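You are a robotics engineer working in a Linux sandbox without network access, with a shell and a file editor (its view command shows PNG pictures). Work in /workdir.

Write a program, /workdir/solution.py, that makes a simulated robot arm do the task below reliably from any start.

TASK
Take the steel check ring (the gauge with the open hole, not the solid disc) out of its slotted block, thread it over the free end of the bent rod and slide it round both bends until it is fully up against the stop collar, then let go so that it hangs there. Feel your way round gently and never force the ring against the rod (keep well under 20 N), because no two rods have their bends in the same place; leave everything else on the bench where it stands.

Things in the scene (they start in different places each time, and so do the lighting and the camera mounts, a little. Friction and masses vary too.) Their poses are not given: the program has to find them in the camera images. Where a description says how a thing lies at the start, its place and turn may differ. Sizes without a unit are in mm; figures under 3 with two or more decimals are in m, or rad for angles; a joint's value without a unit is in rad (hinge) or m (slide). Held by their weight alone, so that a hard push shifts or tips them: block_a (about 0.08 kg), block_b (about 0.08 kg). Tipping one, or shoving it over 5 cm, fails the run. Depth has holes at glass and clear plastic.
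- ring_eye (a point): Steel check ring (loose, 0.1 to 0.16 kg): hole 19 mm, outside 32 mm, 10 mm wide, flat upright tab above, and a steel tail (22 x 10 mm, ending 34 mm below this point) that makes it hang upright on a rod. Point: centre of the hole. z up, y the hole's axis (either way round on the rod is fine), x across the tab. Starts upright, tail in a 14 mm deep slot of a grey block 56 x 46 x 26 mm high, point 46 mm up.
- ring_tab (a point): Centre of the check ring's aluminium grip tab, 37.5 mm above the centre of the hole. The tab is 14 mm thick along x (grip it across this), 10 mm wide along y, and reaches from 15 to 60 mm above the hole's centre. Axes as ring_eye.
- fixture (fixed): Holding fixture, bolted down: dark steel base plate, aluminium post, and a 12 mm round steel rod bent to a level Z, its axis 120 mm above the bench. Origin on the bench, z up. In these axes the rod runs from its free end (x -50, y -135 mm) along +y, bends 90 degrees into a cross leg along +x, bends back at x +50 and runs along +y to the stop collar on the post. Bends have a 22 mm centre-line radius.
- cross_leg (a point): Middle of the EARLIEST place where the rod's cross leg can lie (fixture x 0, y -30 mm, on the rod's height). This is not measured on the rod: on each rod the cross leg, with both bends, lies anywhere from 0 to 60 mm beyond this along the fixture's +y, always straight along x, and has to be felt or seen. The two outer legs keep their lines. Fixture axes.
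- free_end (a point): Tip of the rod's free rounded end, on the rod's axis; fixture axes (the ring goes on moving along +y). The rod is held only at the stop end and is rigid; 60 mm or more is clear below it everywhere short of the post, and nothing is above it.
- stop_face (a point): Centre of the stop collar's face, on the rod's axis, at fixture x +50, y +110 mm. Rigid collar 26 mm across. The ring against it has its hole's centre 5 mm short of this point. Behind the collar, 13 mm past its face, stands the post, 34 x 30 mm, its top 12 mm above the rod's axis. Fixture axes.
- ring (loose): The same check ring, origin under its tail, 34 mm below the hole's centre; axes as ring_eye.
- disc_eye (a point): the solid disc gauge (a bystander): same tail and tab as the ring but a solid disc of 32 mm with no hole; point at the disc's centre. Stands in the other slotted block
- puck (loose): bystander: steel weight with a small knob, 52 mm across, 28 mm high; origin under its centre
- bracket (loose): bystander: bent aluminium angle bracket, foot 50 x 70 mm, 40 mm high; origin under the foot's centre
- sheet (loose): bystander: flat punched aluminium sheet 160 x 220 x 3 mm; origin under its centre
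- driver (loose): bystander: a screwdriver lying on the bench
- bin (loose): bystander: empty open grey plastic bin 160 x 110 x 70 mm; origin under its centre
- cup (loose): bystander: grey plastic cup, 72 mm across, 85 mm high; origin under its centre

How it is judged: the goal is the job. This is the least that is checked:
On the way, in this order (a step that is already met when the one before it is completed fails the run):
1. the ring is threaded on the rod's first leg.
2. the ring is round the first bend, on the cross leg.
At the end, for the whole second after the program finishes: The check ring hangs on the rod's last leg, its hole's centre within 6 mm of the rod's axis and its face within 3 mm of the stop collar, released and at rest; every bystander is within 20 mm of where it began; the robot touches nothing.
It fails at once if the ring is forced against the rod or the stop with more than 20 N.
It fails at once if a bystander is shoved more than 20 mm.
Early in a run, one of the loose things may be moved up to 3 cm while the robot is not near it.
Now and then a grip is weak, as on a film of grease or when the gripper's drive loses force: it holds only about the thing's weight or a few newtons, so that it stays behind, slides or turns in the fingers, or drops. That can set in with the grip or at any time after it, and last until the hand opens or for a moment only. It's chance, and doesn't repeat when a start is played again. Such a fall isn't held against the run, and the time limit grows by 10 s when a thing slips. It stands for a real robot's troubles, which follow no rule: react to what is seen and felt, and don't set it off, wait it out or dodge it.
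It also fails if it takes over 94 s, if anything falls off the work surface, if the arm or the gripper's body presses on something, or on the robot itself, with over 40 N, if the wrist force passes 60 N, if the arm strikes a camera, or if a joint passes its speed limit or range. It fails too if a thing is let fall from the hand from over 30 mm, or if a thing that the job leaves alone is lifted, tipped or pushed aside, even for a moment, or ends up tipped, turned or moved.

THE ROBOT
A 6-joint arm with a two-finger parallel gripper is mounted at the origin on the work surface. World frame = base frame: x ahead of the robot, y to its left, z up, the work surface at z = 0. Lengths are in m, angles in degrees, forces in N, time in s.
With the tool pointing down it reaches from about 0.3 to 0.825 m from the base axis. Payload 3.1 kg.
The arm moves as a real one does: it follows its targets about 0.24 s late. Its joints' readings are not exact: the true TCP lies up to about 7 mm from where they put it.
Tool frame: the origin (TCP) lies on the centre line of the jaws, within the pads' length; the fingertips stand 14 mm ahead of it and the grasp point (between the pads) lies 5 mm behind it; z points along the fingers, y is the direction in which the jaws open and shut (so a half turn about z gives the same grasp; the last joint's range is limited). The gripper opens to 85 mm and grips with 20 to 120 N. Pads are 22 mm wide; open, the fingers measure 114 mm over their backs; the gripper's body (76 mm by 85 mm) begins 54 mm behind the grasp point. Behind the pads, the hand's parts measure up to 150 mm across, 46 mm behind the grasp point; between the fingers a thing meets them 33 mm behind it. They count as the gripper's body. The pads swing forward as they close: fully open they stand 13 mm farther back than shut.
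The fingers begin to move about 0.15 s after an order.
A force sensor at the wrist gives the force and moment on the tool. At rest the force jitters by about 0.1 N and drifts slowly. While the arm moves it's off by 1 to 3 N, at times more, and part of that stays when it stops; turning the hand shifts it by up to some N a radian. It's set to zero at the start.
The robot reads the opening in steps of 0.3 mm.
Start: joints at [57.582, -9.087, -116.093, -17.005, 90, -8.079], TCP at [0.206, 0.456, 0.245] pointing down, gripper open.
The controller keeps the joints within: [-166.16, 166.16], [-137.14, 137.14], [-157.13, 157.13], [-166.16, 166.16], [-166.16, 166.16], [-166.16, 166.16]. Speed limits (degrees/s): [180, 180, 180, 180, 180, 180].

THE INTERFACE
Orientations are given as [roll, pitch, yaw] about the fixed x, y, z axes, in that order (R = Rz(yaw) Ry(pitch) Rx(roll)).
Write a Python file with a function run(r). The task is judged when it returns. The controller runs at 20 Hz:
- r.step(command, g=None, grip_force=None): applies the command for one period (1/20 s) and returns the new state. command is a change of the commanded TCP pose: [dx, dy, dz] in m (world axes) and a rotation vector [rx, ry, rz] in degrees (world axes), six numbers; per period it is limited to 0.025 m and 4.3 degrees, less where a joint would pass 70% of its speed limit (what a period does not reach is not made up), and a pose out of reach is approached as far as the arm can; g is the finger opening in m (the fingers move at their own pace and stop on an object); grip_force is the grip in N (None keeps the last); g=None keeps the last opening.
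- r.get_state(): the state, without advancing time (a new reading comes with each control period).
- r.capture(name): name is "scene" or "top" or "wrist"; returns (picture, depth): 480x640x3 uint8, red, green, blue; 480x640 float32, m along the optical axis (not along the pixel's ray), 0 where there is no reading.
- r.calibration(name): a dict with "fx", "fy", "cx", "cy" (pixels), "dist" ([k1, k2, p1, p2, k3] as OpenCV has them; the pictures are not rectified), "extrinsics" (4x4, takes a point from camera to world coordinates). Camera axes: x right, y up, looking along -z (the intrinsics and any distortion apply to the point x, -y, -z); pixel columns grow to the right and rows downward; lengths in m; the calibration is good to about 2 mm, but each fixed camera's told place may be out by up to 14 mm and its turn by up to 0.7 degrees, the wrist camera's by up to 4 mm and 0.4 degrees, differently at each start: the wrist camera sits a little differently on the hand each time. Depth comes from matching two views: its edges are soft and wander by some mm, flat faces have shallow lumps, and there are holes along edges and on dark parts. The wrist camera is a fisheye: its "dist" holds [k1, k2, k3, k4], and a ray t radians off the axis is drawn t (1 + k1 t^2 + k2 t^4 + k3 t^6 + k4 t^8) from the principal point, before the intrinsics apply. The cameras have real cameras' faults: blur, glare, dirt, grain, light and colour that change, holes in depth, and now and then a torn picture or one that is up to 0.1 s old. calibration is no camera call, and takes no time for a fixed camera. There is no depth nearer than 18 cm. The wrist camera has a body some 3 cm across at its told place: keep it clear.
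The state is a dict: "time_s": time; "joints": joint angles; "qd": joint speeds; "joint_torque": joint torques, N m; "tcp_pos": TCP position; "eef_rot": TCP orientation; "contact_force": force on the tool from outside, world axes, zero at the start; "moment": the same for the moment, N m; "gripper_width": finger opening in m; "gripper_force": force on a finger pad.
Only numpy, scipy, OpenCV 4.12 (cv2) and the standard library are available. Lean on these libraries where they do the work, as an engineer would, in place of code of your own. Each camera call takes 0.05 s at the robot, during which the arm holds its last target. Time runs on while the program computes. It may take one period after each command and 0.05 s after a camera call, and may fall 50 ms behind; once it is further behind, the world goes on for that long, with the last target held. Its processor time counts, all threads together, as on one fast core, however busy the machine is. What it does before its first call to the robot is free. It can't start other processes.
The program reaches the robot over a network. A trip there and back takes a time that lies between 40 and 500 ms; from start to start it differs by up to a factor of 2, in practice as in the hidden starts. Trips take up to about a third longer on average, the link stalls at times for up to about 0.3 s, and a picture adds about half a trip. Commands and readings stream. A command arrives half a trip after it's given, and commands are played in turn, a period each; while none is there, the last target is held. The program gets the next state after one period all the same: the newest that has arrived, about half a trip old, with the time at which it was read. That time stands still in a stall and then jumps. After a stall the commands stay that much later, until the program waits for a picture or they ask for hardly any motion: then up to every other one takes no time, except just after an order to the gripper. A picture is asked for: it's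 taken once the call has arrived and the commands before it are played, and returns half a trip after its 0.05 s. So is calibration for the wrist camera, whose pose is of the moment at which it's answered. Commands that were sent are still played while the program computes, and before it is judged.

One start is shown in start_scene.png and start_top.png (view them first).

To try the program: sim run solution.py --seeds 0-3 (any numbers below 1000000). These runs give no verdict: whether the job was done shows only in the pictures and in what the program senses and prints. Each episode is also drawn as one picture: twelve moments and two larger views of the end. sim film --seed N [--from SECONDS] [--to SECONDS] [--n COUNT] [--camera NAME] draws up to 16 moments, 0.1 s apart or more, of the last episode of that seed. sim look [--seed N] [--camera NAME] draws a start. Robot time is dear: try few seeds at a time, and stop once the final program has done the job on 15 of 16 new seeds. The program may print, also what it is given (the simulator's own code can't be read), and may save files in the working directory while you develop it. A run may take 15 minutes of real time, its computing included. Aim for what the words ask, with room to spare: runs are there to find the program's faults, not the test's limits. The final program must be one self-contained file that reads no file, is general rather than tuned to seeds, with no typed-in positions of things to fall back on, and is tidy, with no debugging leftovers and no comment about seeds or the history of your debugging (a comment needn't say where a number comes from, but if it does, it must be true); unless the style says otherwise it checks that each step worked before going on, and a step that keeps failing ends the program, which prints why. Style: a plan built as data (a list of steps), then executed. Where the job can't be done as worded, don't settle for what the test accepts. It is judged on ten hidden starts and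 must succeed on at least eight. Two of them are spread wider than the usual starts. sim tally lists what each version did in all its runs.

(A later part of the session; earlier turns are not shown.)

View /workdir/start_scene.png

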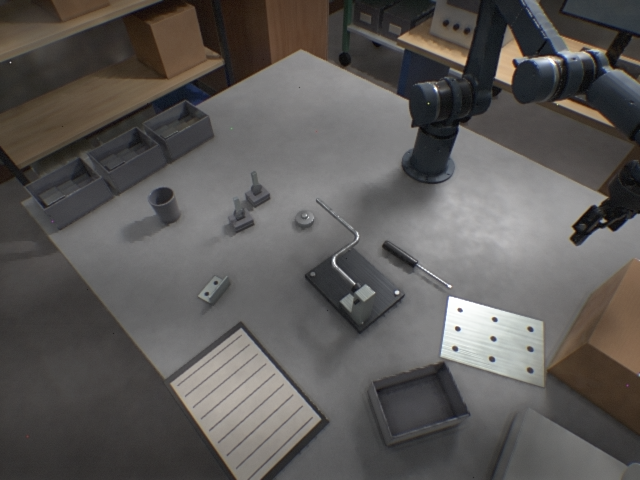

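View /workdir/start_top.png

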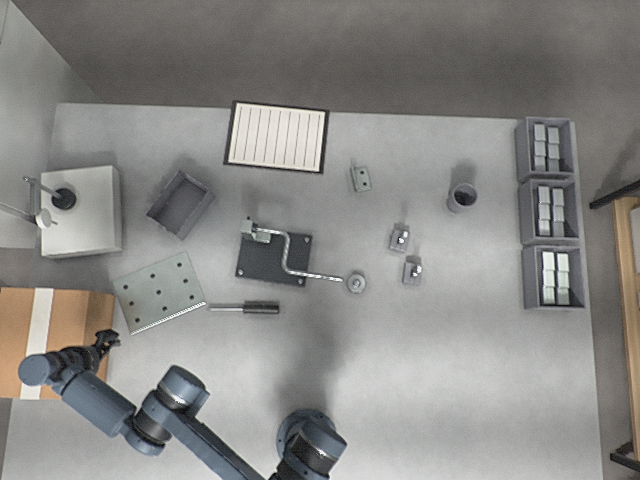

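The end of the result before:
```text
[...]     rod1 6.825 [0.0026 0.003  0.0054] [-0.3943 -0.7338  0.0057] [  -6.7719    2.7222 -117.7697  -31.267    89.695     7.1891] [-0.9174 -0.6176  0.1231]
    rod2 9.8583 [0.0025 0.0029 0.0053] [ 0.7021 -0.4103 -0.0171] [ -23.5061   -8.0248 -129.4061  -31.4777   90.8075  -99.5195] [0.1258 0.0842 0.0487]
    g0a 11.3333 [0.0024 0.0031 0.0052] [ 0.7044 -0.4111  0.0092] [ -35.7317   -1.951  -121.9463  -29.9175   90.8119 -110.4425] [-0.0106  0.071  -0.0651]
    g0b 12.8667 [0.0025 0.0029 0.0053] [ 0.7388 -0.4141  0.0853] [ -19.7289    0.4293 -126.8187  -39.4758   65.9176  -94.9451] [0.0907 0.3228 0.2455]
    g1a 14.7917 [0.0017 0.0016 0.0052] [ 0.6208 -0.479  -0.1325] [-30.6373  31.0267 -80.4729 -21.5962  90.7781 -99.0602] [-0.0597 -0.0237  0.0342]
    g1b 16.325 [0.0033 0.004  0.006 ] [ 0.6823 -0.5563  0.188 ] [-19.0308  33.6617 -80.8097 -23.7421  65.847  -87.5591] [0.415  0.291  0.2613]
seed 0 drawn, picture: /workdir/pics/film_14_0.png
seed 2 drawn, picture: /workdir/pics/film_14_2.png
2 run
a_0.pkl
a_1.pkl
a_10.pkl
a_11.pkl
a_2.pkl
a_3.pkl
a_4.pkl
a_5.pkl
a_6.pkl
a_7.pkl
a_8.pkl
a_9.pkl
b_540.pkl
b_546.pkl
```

```bash
cd /workdir; cat > v1.py <<'E'
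from lib0 import *
import pickle,sys
np.set_printoptions(precision=2,suppress=True,linewidth=200)
shots,log,f,g=pickle.load(open('d/b_546.pkl','rb'))
for T,s in log[:125:2]: print(round(s['time_s'],2),T[:3,3]*1e3,(s['tcp_pos']-T[:3,3])*1e3,s['contact_force'],s['moment'])
ims=[]
for k in ('546','540'):
  shots=pickle.load(open(f'd/b_{k}.pkl','rb'))[0]
  ims+=[a[0][...,::-1] for n,a,c,st,cmd in shots]
  if k=='546':
    for n,a,c,st,cmd in (shots[0],shots[3]): ims.append(cv2.applyColorMap(np.clip((a[1]-.15)/.25*255,0,255).astype(np.uint8),cv2.COLORMAP_TURBO))
cv2.imwrite('m.png',np.vstack([np.hstack(ims[i:i+3]) for i in(0,3,6)]))
cv2.imwrite('m2.png',np.vstack([np.hstack(ims[i:i+3]) for i in(9,13)]))
E
python3 v1.py
```

View /workdir/m.png

View /workdir/m2.png

```text
0.27 [203.92 452.18 240.07] [-0.29  0.42  0.07] [ 0.03 -0.1  -0.04] [-0.   -0.   -0.01]
0.39 [206.37 448.8  239.92] [-2.75  3.78  0.19] [-0.03 -0.05  0.04] [-0.    0.01 -0.  ]
0.48 [211.24 442.1  239.63] [-7.64 10.48  0.7 ] [ 0.12 -0.15 -0.14] [-0. -0. -0.]
0.58 [218.46 432.16 239.2 ] [-14.36  20.16   2.47] [-1.    0.25 -0.71] [0.01 0.01 0.  ]
0.69 [227.93 419.13 238.64] [-21.34  31.74   6.27] [-1.21  0.83  0.45] [ 0.02  0.04 -0.  ]
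0.78 [239.49 403.21 237.95] [-27.17  41.26   6.84] [-1.43  0.35  0.14] [0.01 0.02 0.01]
0.88 [252.99 384.63 237.14] [-33.24  51.     7.44] [-0.44  0.03 -0.66] [0.01 0.01 0.  ]
0.99 [268.23 363.65 236.24] [-36.79  57.66   8.31] [-0.49  0.8  -0.48] [ 0.02 -0.    0.01]
1.08 [284.99 340.59 235.24] [-42.53  67.09   9.43] [-0.49  1.74  0.65] [0.02 0.03 0.01]
1.18 [303.02 315.77 234.16] [-47.01  74.16  10.08] [ 0.17 -0.24  0.22] [0.01 0.03 0.  ]
1.29 [322.06 289.57 233.03] [-49.56  78.3   10.35] [-1.61 -0.21 -0.01] [0.01 0.03 0.  ]
1.39 [341.83 262.36 231.85] [-52.52  82.97  10.62] [-0.15  1.56 -0.29] [0.01 0.03 0.  ]
1.49 [362.04 234.54 230.65] [-54.68  86.51  10.8 ] [0.34 1.28 0.46] [0.   0.02 0.  ]
1.59 [382.4  206.51 229.44] [-56.04  88.83  10.91] [-0.86  1.55  0.92] [ 0.01  0.03 -0.01]
1.68 [402.61 178.69 228.23] [-58.54  91.98  10.7 ] [-0.58 -0.01 -0.34] [-0.    0.04  0.  ]
1.79 [422.38 151.48 227.05] [-57.73  88.96  10.19] [-2.16  0.43 -1.44] [-0.02  0.05 -0.01]
1.88 [441.42 125.27 225.92] [-59.06  89.64  10.2 ] [ 0.58 -0.11 -0.02] [-0.    0.01 -0.  ]
1.98 [459.45 100.46 224.85] [-59.37  86.64   6.71] [-0.59 -0.51 -0.27] [-0.01  0.03  0.  ]
2.09 [476.21  77.39 223.85] [-55.14  80.84   6.76] [-0.08  0.33  0.12] [-0.02  0.01  0.  ]
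2.19 [491.45  56.42 222.94] [-51.84  76.03   6.65] [-1.21  0.33 -0.28] [-0.01  0.02  0.01]
2.29 [504.95  37.83 222.14] [-47.76  70.11   6.52] [0.96 0.69 0.76] [-0.02  0.01  0.  ]
2.38 [516.52  21.91 221.45] [-45.58  66.71   6.47] [-1.37 -0.49  0.08] [-0.01  0.02 -0.01]
2.48 [525.98   8.89 220.88] [-38.62  56.21   6.1 ] [-0.91 -0.23 -0.23] [-0.02 -0.    0.  ]
2.58 [533.2   -1.05 220.45] [-32.37  45.92   5.73] [-0.84 -0.15  0.41] [-0.02  0.01  0.01]
2.68 [538.07  -7.76 220.16] [-25.65  33.75   5.31] [-0.35  0.28 -0.85] [-0.01  0.    0.01]
2.79 [540.53 -11.13 220.02] [-17.58  22.22   5.1 ] [ 0.13  0.29 -1.11] [-0.01  0.02  0.  ]
2.89 [540.83 -11.56 220.  ] [-9.57 13.83  5.39] [-0.17 -1.1   0.64] [-0.02  0.01  0.  ]
2.98 [540.83 -11.56 220.  ] [-4.34  8.63  5.21] [-0.18 -0.79  0.32] [-0.03  0.01  0.  ]
3.08 [540.83 -11.56 220.  ] [-0.96  5.54  5.05] [0.18 0.65 0.35] [-0.01  0.01  0.  ]
3.18 [540.83 -11.56 220.  ] [0.77 4.19 5.05] [-0.44 -0.16 -0.21] [-0.02  0.02  0.01]
3.29 [540.83 -11.56 220.  ] [1.67 3.6  5.1 ] [-0.43  0.07  0.  ] [-0.01  0.03 -0.  ]
3.39 [540.83 -11.56 220.  ] [2.06 3.37 5.15] [-0.59  0.04  0.15] [-0.    0.04 -0.  ]
3.48 [540.83 -11.56 220.  ] [2.24 3.23 5.19] [-0.6   0.25  0.05] [-0.01  0.04  0.01]
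3.83 [540.83 -11.56 219.92] [2.41 2.99 5.29] [-0.65  0.13  0.02] [-0.01  0.03  0.  ]
3.93 [540.83 -11.56 219.31] [2.42 2.97 5.9 ] [-0.66  0.18 -0.13] [-0.    0.03 -0.  ]
4.03 [540.83 -11.56 218.1 ] [2.48 2.95 7.13] [-0.74  0.25  0.13] [-0.01  0.05  0.01]
4.13 [540.83 -11.56 216.32] [2.72 2.92 8.99] [-0.46 -0.79 -0.04] [-0.    0.02  0.  ]
4.23 [540.83 -11.56 214.01] [ 3.28  2.84 11.44] [-0.36 -0.35  0.3 ] [0.01 0.03 0.  ]
4.33 [540.83 -11.56 211.24] [ 4.13  2.71 14.44] [-0.68  0.17  0.08] [ 0.    0.03 -0.  ]
4.42 [540.83 -11.56 208.06] [ 5.36  2.5  17.87] [-0.61 -0.03  0.2 ] [-0.01  0.02 -0.01]
4.53 [540.83 -11.56 204.57] [ 5.52  2.49 19.14] [ 0.79  0.8  -0.45] [-0.01 -0.    0.  ]
4.62 [540.83 -11.56 200.84] [ 5.59  2.49 20.44] [ 1.41 -0.73  0.14] [-0.02  0.    0.  ]
4.73 [540.83 -11.56 196.96] [ 5.64  2.47 20.97] [ 1.57 -0.88  1.05] [-0.02 -0.01 -0.  ]
4.83 [540.83 -11.56 193.04] [ 5.71  2.46 21.77] [ 1.62 -0.51 -0.64] [-0.02 -0.03 -0.  ]
4.92 [540.83 -11.56 189.16] [ 5.73  2.08 22.01] [ 2.06 -0.56  1.  ] [-0.03 -0.04 -0.01]
5.03 [540.83 -11.56 185.43] [ 5.74  1.73 21.61] [ 2.47 -1.43 -0.52] [-0.03 -0.04 -0.02]
5.12 [540.83 -11.56 181.94] [ 5.76  1.4  21.56] [ 0.45 -1.56 -0.75] [-0.05 -0.05 -0.03]
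5.22 [540.83 -11.56 178.76] [ 5.79  1.07 21.24] [ 3.69 -2.85  0.23] [-0.07 -0.06 -0.03]
5.33 [540.83 -11.56 175.99] [ 5.81  0.66 19.69] [ 3.01 -2.33 -0.41] [-0.07 -0.07 -0.03]
5.42 [540.83 -11.56 173.68] [ 5.81  0.34 18.8 ] [ 2.49 -2.09 -0.37] [-0.09 -0.08 -0.04]
5.53 [540.83 -11.56 171.9 ] [ 5.83  0.32 17.16] [ 3.35 -3.03  0.98] [-0.1  -0.08 -0.04]
5.62 [540.83 -11.56 170.69] [ 5.85  0.37 15.83] [ 2.54 -2.97  0.32] [-0.12 -0.09 -0.04]
5.73 [540.83 -11.56 170.08] [ 5.85  0.39 13.91] [ 4.03 -3.98  1.11] [-0.12 -0.08 -0.04]
5.83 [540.83 -11.56 170.  ] [ 5.86  0.39 12.33] [ 3.43 -4.26  0.43] [-0.12 -0.08 -0.04]
5.93 [540.83 -11.56 170.  ] [ 5.86  0.4  10.95] [ 3.88 -3.68  0.72] [-0.13 -0.08 -0.06]
6.03 [540.83 -11.56 170.  ] [5.19 0.65 9.45] [ 3.32 -3.9   0.39] [-0.13 -0.09 -0.04]
6.13 [540.83 -11.56 170.  ] [4.09 1.43 7.63] [ 2.81 -4.    0.04] [-0.14 -0.09 -0.05]
6.23 [540.83 -11.56 170.  ] [3.44 2.11 6.63] [ 2.89 -4.22  0.18] [-0.14 -0.09 -0.05]
6.33 [540.83 -11.56 170.  ] [3.04 2.57 6.05] [ 2.97 -4.12  0.33] [-0.12 -0.09 -0.05]
6.43 [540.83 -11.56 170.  ] [2.79 2.83 5.7 ] [ 3.05 -4.01  0.06] [-0.13 -0.09 -0.05]
6.75 [540.7  -11.74 169.98] [2.65 3.19 5.34] [ 3.27 -3.92  0.25] [-0.14 -0.09 -0.06]
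6.85 [539.6  -13.2  169.86] [3.71 4.65 5.41] [ 3.31 -3.97  0.25] [-0.13 -0.1  -0.05]
6.96 [537.43 -16.08 169.62] [5.69 7.54 5.43] [ 3.08 -4.02  0.36] [-0.13 -0.09 -0.04]
```

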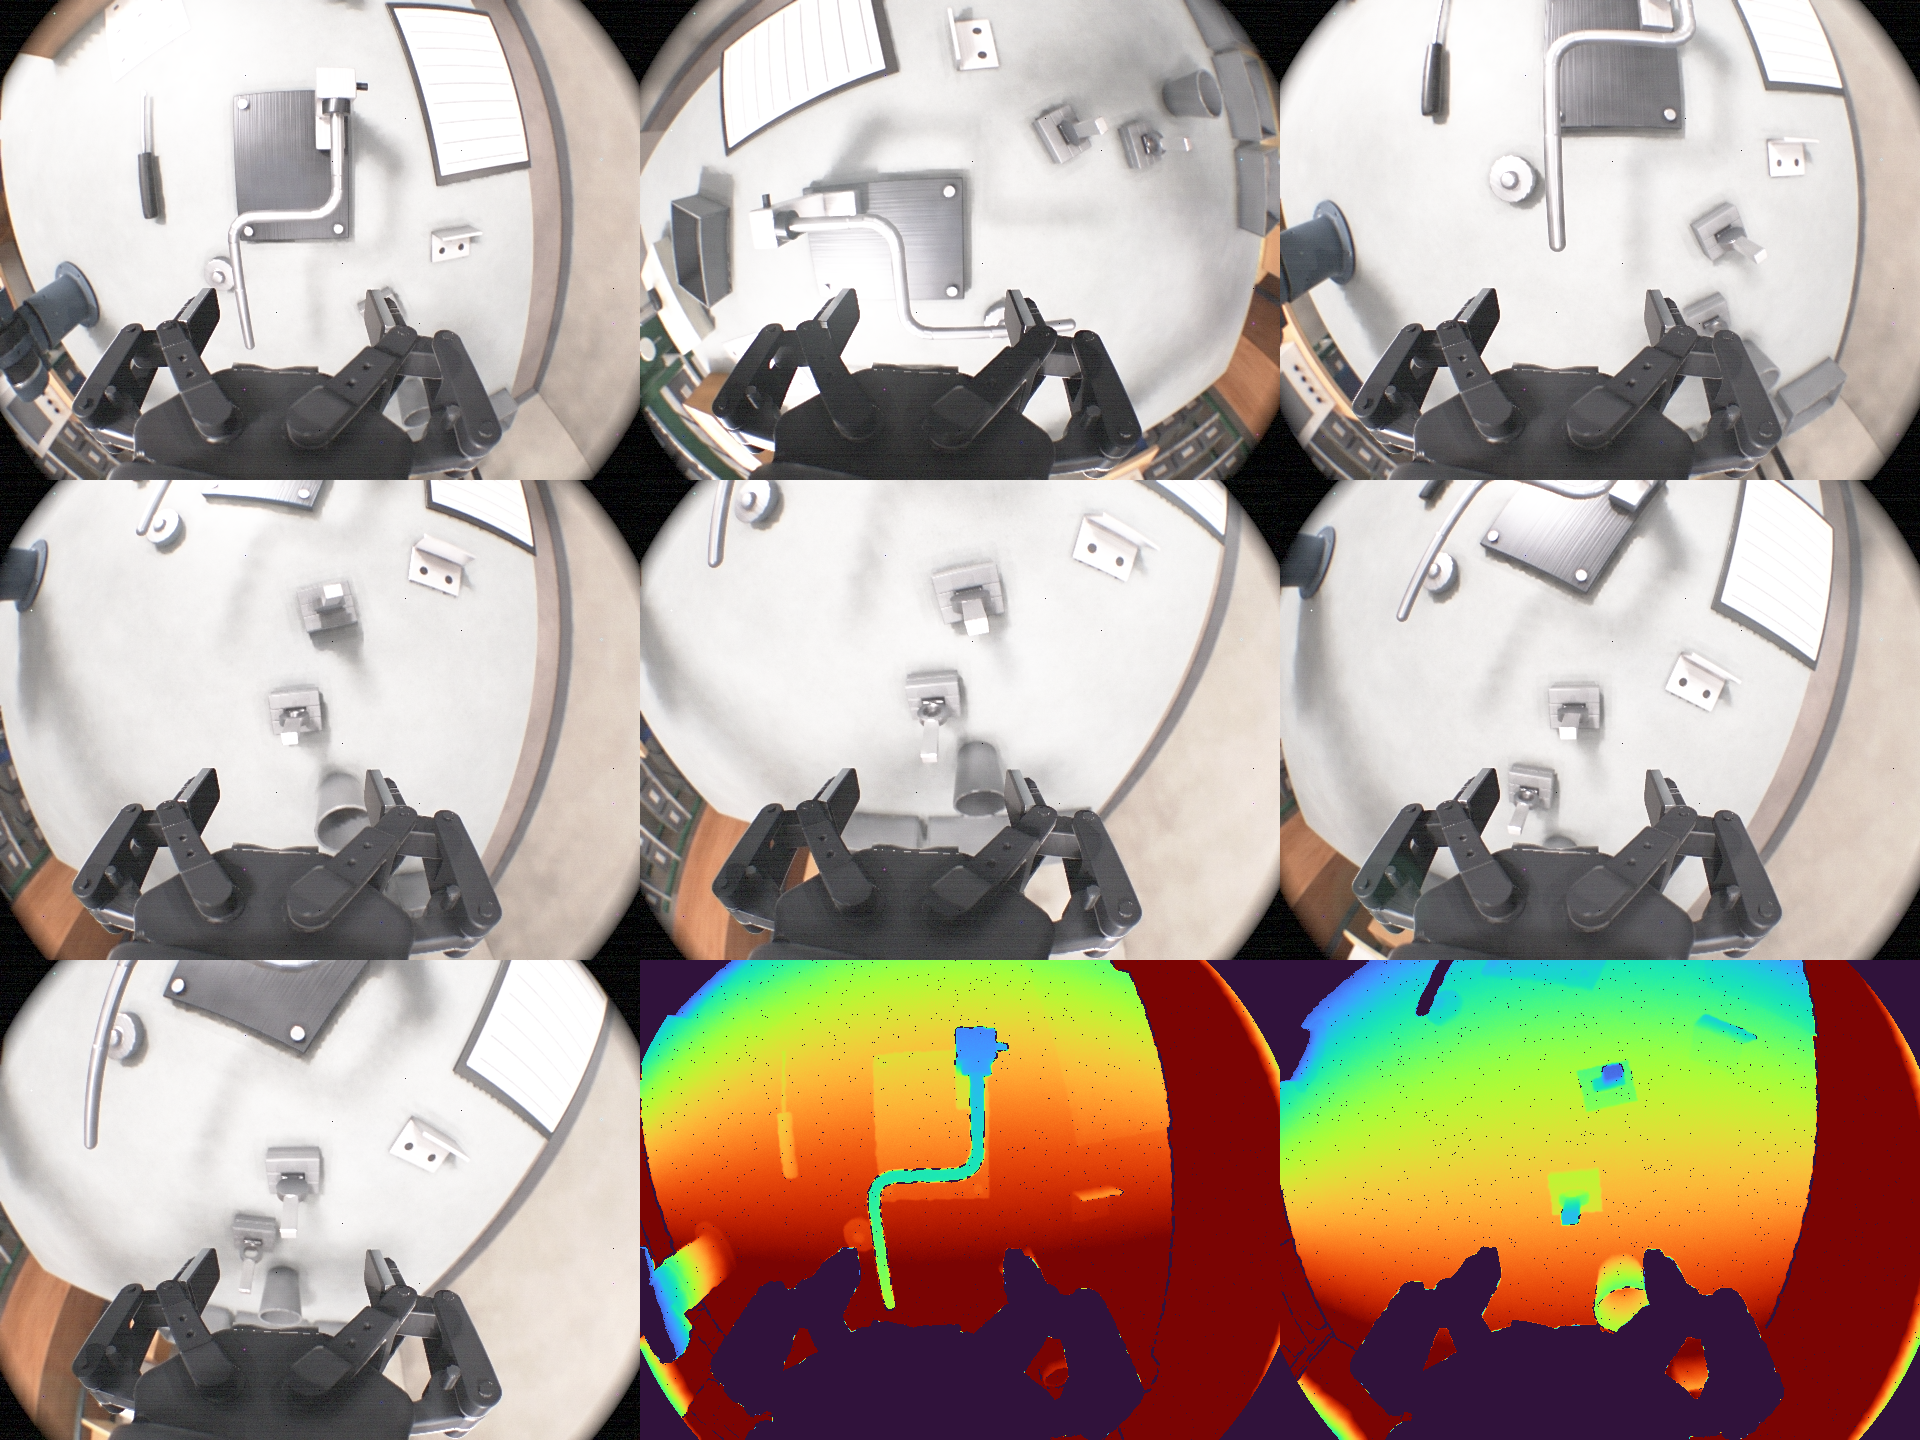

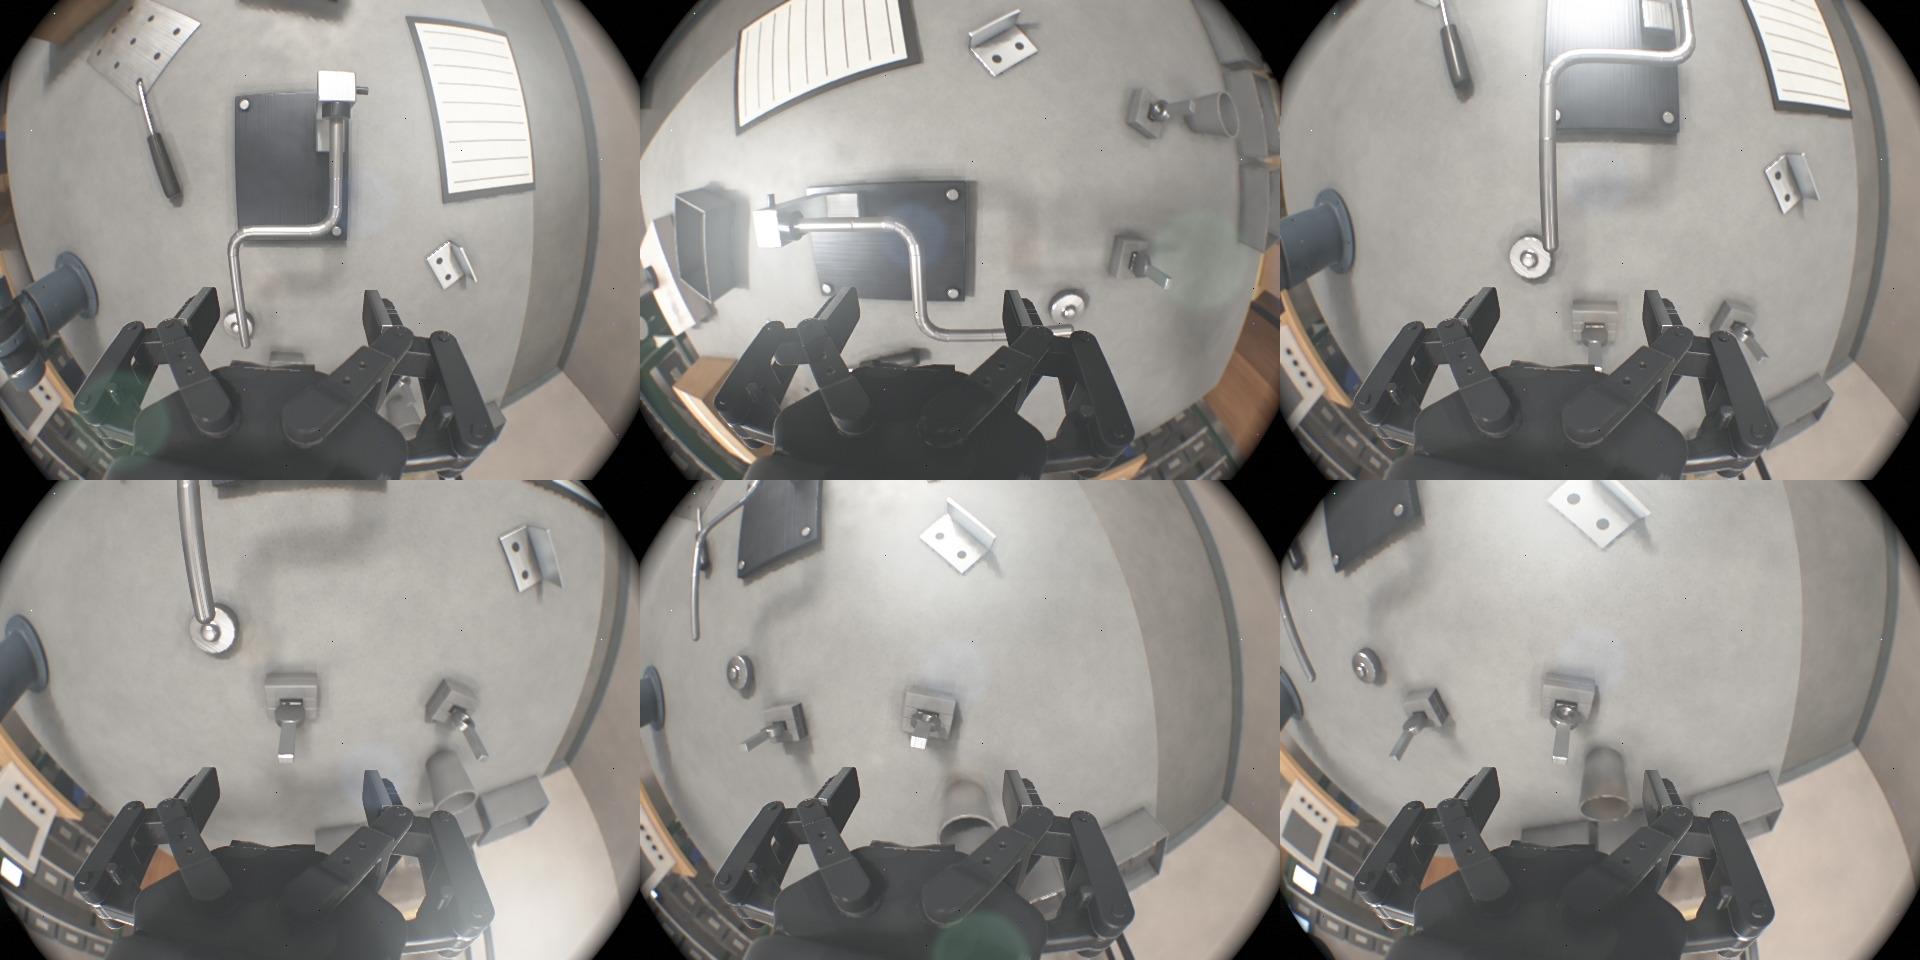

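```bash
cd /workdir; cat > v2.py <<'E'
from lib0 import *
import pickle,sys
np.set_printoptions(precision=2,suppress=True,linewidth=200)
def raw(dep,c):
    K=np.array([[c['fx'],0,c['cx']],[0,c['fy'],c['cy']],[0,0,1]])
    u,v=np.meshgrid(np.arange(640.),np.arange(480.))
    p=cv2.fisheye.undistortPoints(np.stack([u,v],-1).reshape(-1,1,2),K,np.array(c['dist'])).reshape(480,640,2)
    P=np.stack([p[...,0]*dep,-p[...,1]*dep,-dep],-1);E=c['extrinsics'];return P@E[:3,:3].T+E[:3,3]
rows=[];z2=[]
for k in ('546','540'):
  shots,log,f,g=pickle.load(open(f'd/b_{k}.pkl','rb'));r1=[];r2=[]
  for n,a,c,st,cmd in shots:
    P=raw(a[1],c);E=c['extrinsics'];m=(a[1]>0)&(abs(P[...,2])<.015)&(np.linalg.norm(P[...,:2]-cmd[:2,3],axis=-1)<.22)
    S=P[m];A=np.c_[S[:,:2]-cmd[:2,3],np.ones(len(S))];kk=np.array([0,0,np.median(S[:,2])])
    for t in(.008,.004,.002):
        mm=abs(A@kk-S[:,2])<t;kk=np.linalg.lstsq(A[mm],S[mm,2],rcond=None)[0]
    print(k,n,'tilt deg',np.degrees(kk[:2]),'z mm',round(kk[2]*1e3,2),'sd',round(np.std((A@kk-S[:,2])[mm])*1e3,2),end=' ')
    Q=P[a[1]>0]
    if n in('rod0','rod1'):
        fr=find_rod(cloud(a[1],c,True)); R=Q[(Q[:,2]>.11)&(Q[:,2]<.135)];print(None if fr is None else fr[1]*1e3,np.percentile(R[:,2],[25,50,75])*1e3,end='')
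    if n[0]=='g':
        print([(G[0]*1e3,G[1]*1e3,round(G[2]*1e3),round(G[3]*1e3),round(G[4],1)) for G in find_gauges(cloud(a[1],c,True))],end='')
        z=cv2.applyColorMap(np.clip((P[...,2]+.01)/.13*255,0,255).astype(np.uint8),cv2.COLORMAP_TURBO);z[a[1]==0]=0
        r1.append(cv2.resize(a[0][180:290,240:340,::-1],None,fx=4,fy=4,interpolation=cv2.INTER_CUBIC));r2.append(cv2.resize(z[180:290,240:340],None,fx=4,fy=4,interpolation=0))
    if n[:3]=='rod':
        z=cv2.applyColorMap(np.clip((np.where(P[...,2]>.06,P[...,2]-.123,P[...,2])-kk[2]+.01)/.02*255,0,255).astype(np.uint8),cv2.COLORMAP_TURBO);z[a[1]==0]=0;z2.append(z)
    print()
  rows+=[np.hstack(r1),np.hstack(r2)]
cv2.imwrite('m.png',np.vstack(rows));cv2.imwrite('m2.png',np.vstack([np.hstack(z2[:3]),np.hstack(z2[3:])]))
E
python3 v2.py | sed 's/array//g'
```

View /workdir/m.png

View /workdir/m2.png

```text
546 rod0 tilt deg [-0.73 -0.15] z mm -1.64 sd 0.76 [ 533.07    6.58 -295.63   42.78] [121.93 123.87 127.73]
546 rod1 tilt deg [-0.48  0.25] z mm -1.74 sd 0.73 [ 542.12   55.78 -294.16   -0.79] [121.11 123.3  124.52]
546 rod2 tilt deg [-0.75 -0.02] z mm -1.33 sd 0.71 
546 g0a tilt deg [-0.69 -0.09] z mm -1.98 sd 0.72 [(([ 581.78, -293.08]), ([ 579.92, -304.05]), 62, 58, -83.0), (([ 612.59, -179.5 ]), ([ 612.46, -177.48]), 57, 47, 15.1)]
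546 g0b tilt deg [-0.77 -0.24] z mm -0.27 sd 0.74 [(([ 580.85, -290.91]), ([ 579.25, -301.39]), 60, 58, -84.3)]
546 g1a tilt deg [-0.67 -0.19] z mm -2.0 sd 0.72 [(([ 614.56, -175.5 ]), ([ 614.01, -182.59]), 57, 55, 15.1)]
546 g1b tilt deg [-0.69 -0.36] z mm -0.17 sd 0.73 []
540 rod0 tilt deg [-0.21 -0.21] z mm -3.66 sd 0.76 [ 524.46   19.27 -263.31   29.74] [120.33 121.89 126.53]
540 rod1 tilt deg [-0.54 -0.28] z mm -3.84 sd 0.74 [ 528.22   59.66 -271.98   -5.  ] [119.43 121.32 123.44]
540 rod2 tilt deg [-0.23 -0.09] z mm -3.33 sd 0.71 
540 g0a tilt deg [-0.21 -0.03] z mm -3.42 sd 0.72 [(([ 441.95, -236.48]), ([ 438.22, -246.75]), 64, 57, 74.8), (([435.16, -85.24]), ([416.47, -79.13]), 83, 24, 72.7), (([451.17, -54.76]), ([426.96, -44.02]), 62, 25, 72.7), (([ 631.55, -300.06]), ([ 637.46, -305.43]), 67, 47, -32.3)]
540 g0b tilt deg [-0.28 -0.19] z mm -1.76 sd 0.74 [(([ 441.76, -235.  ]), ([ 438.41, -242.64]), 58, 56, -16.4)]
540 g1a tilt deg [-0.21 -0.03] z mm -4.15 sd 0.73 [(([ 445.66, -238.92]), ([ 438.47, -238.32]), 64, 47, -18.0), (([412.61, -83.55]), ([ 398.04, -120.57]), 29, 10, -12.2), (([ 636.01, -300.54]), ([ 630.04, -307.63]), 61, 58, 55.9)]
540 g1b tilt deg [-0.32 -0.19] z mm -2.93 sd 0.74 []
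```

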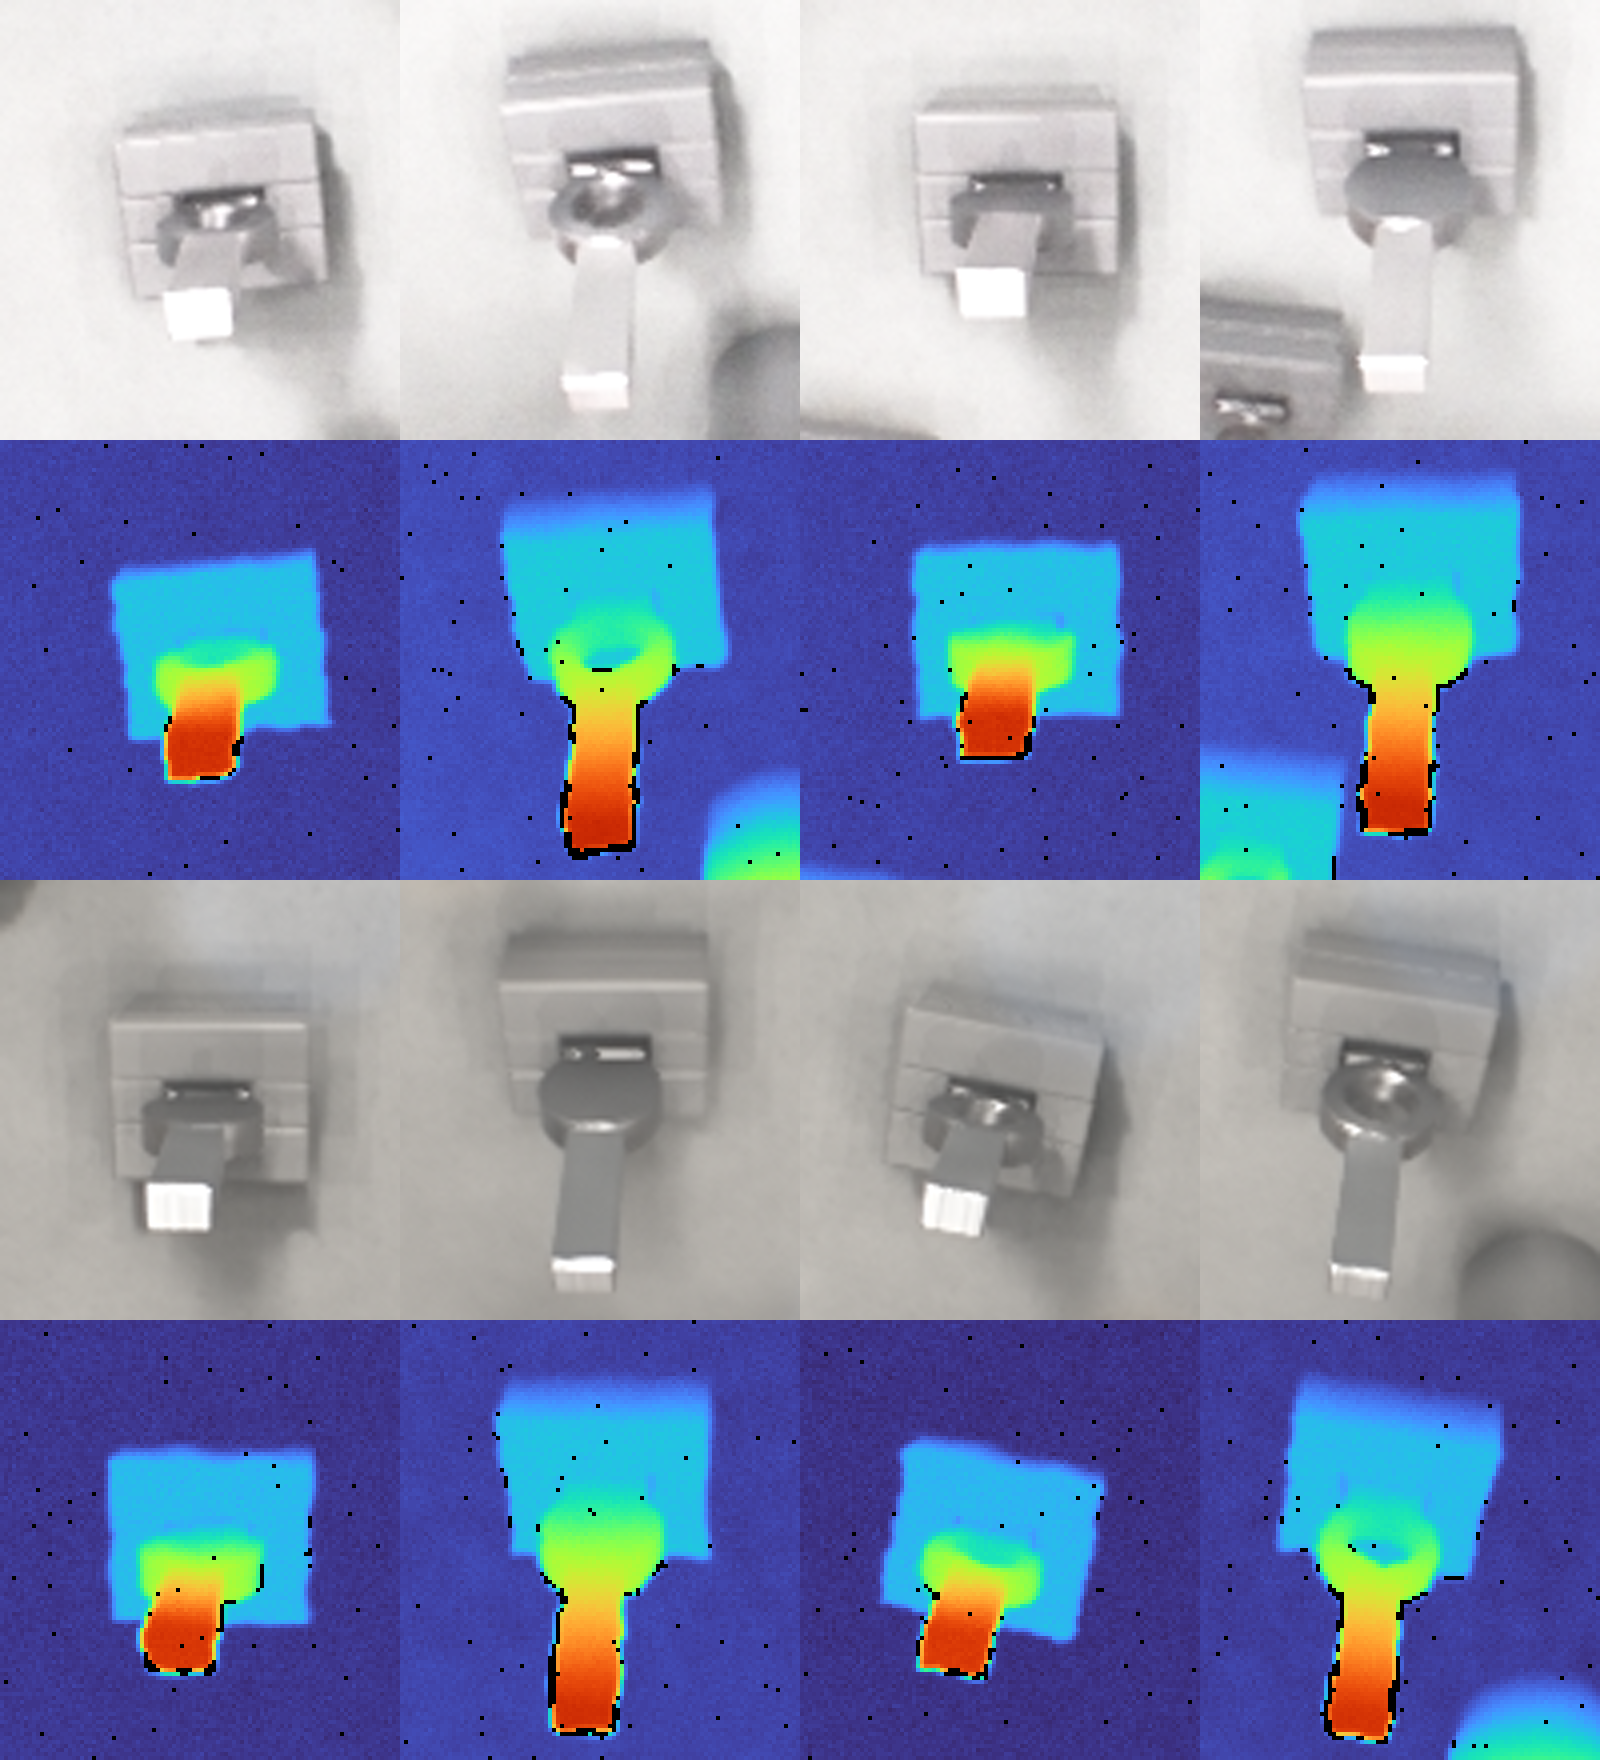

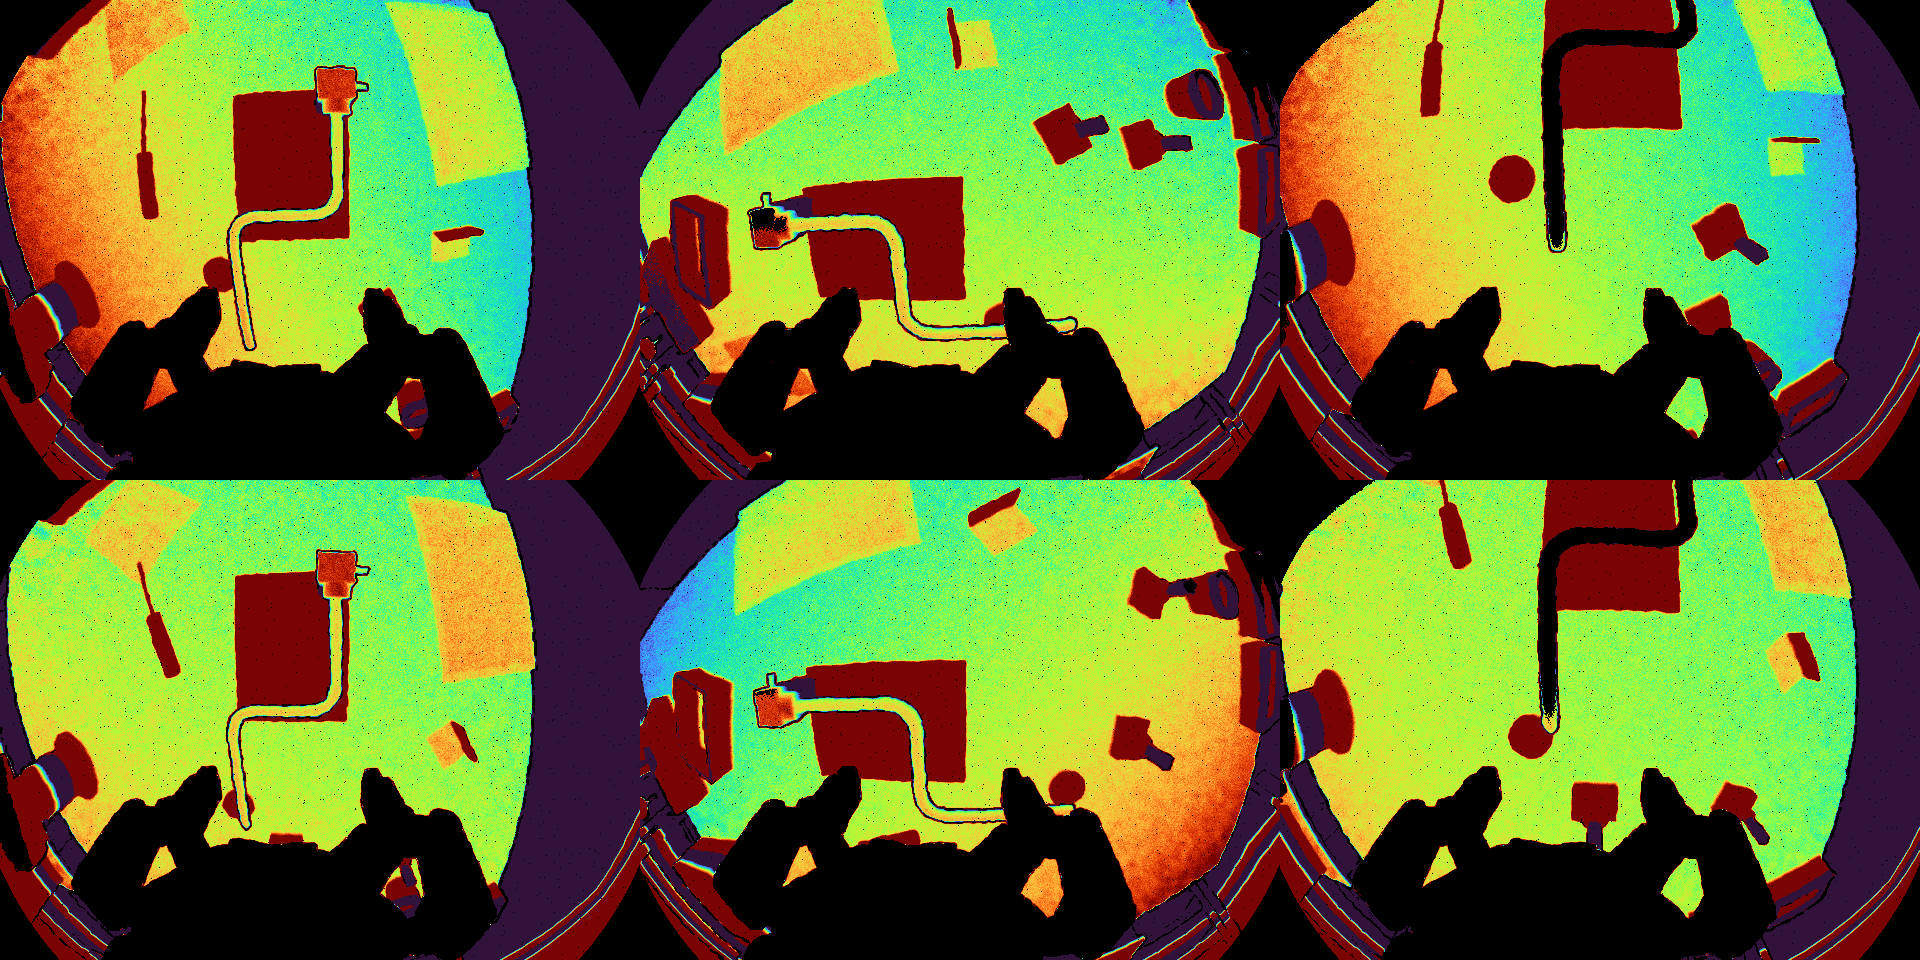

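```bash
cd /workdir; cat > kin.py <<'E'
from lib0 import *
import pickle
np.set_printoptions(precision=4,suppress=True,linewidth=200)
L=[]
for k in ('546','540'): L+=pickle.load(open(f'd/b_{k}.pkl','rb'))[1]
Q=np.radians([s['joints'] for T,s in L]);P=np.array([s['tcp_pos'] for T,s in L]);R=Rot.from_euler('xyz',[s['eef_rot'] for T,s in L],degrees=True)
def fk(x,Q):
    Rm=np.tile(np.eye(3),(len(Q),1,1));p=np.zeros((len(Q),3))
    for i in range(6):
        w=x[6*i:6*i+3];w=w/np.linalg.norm(w);c=x[6*i+3:6*i+6]
        Ri=Rot.from_rotvec(Q[:,i:i+1]*w).as_matrix();p=p+np.einsum('nij,nj->ni',Rm,c-Ri@c);Rm=Rm@Ri
    return Rm@Rot.from_rotvec(x[36:39]).as_matrix(),p+Rm@x[39:42]
if __name__=='__main__':
  def res(x):
    Rm,p=fk(x,Q[::4]);return np.r_[(p-P[::4]).ravel(),.3*(Rot.from_matrix(Rm)*R[::4].inv()).as_rotvec().ravel(),[1e-1*(np.linalg.norm(x[6*i:6*i+3])-1) for i in range(6)],[1e-1*x[6*i:6*i+3]@x[6*i+3:6*i+6] for i in range(6)]]
  rng=np.random.default_rng(0);best=None
  for t in range(25):
    x=rng.normal(size=42)*.3;x[:6]=[0,0,1,0,0,0];f=least_squares(res,x,max_nfev=60)
    if best is None or f.cost<best.cost:best=f
    if best.cost<1e-7:break
  print(best.cost,best.x.reshape(7,6));np.save('kin.npy',best.x)
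E
python3 kin.py
```

```text
3.3922531842976714e-14 [[-0.     -0.      1.     -0.      0.     -0.    ]
 [-0.      1.     -0.      0.      0.      0.2342]
 [ 0.     -1.     -0.      0.      0.      0.5723]
 [-0.      1.      0.      0.     -0.      0.9286]
 [-0.     -0.      1.      0.      0.0703 -0.    ]
 [ 0.     -1.     -0.      0.     -0.      1.1363]
 [ 1.2092 -1.2092  1.2092  0.     -0.1482  1.1363]]
```

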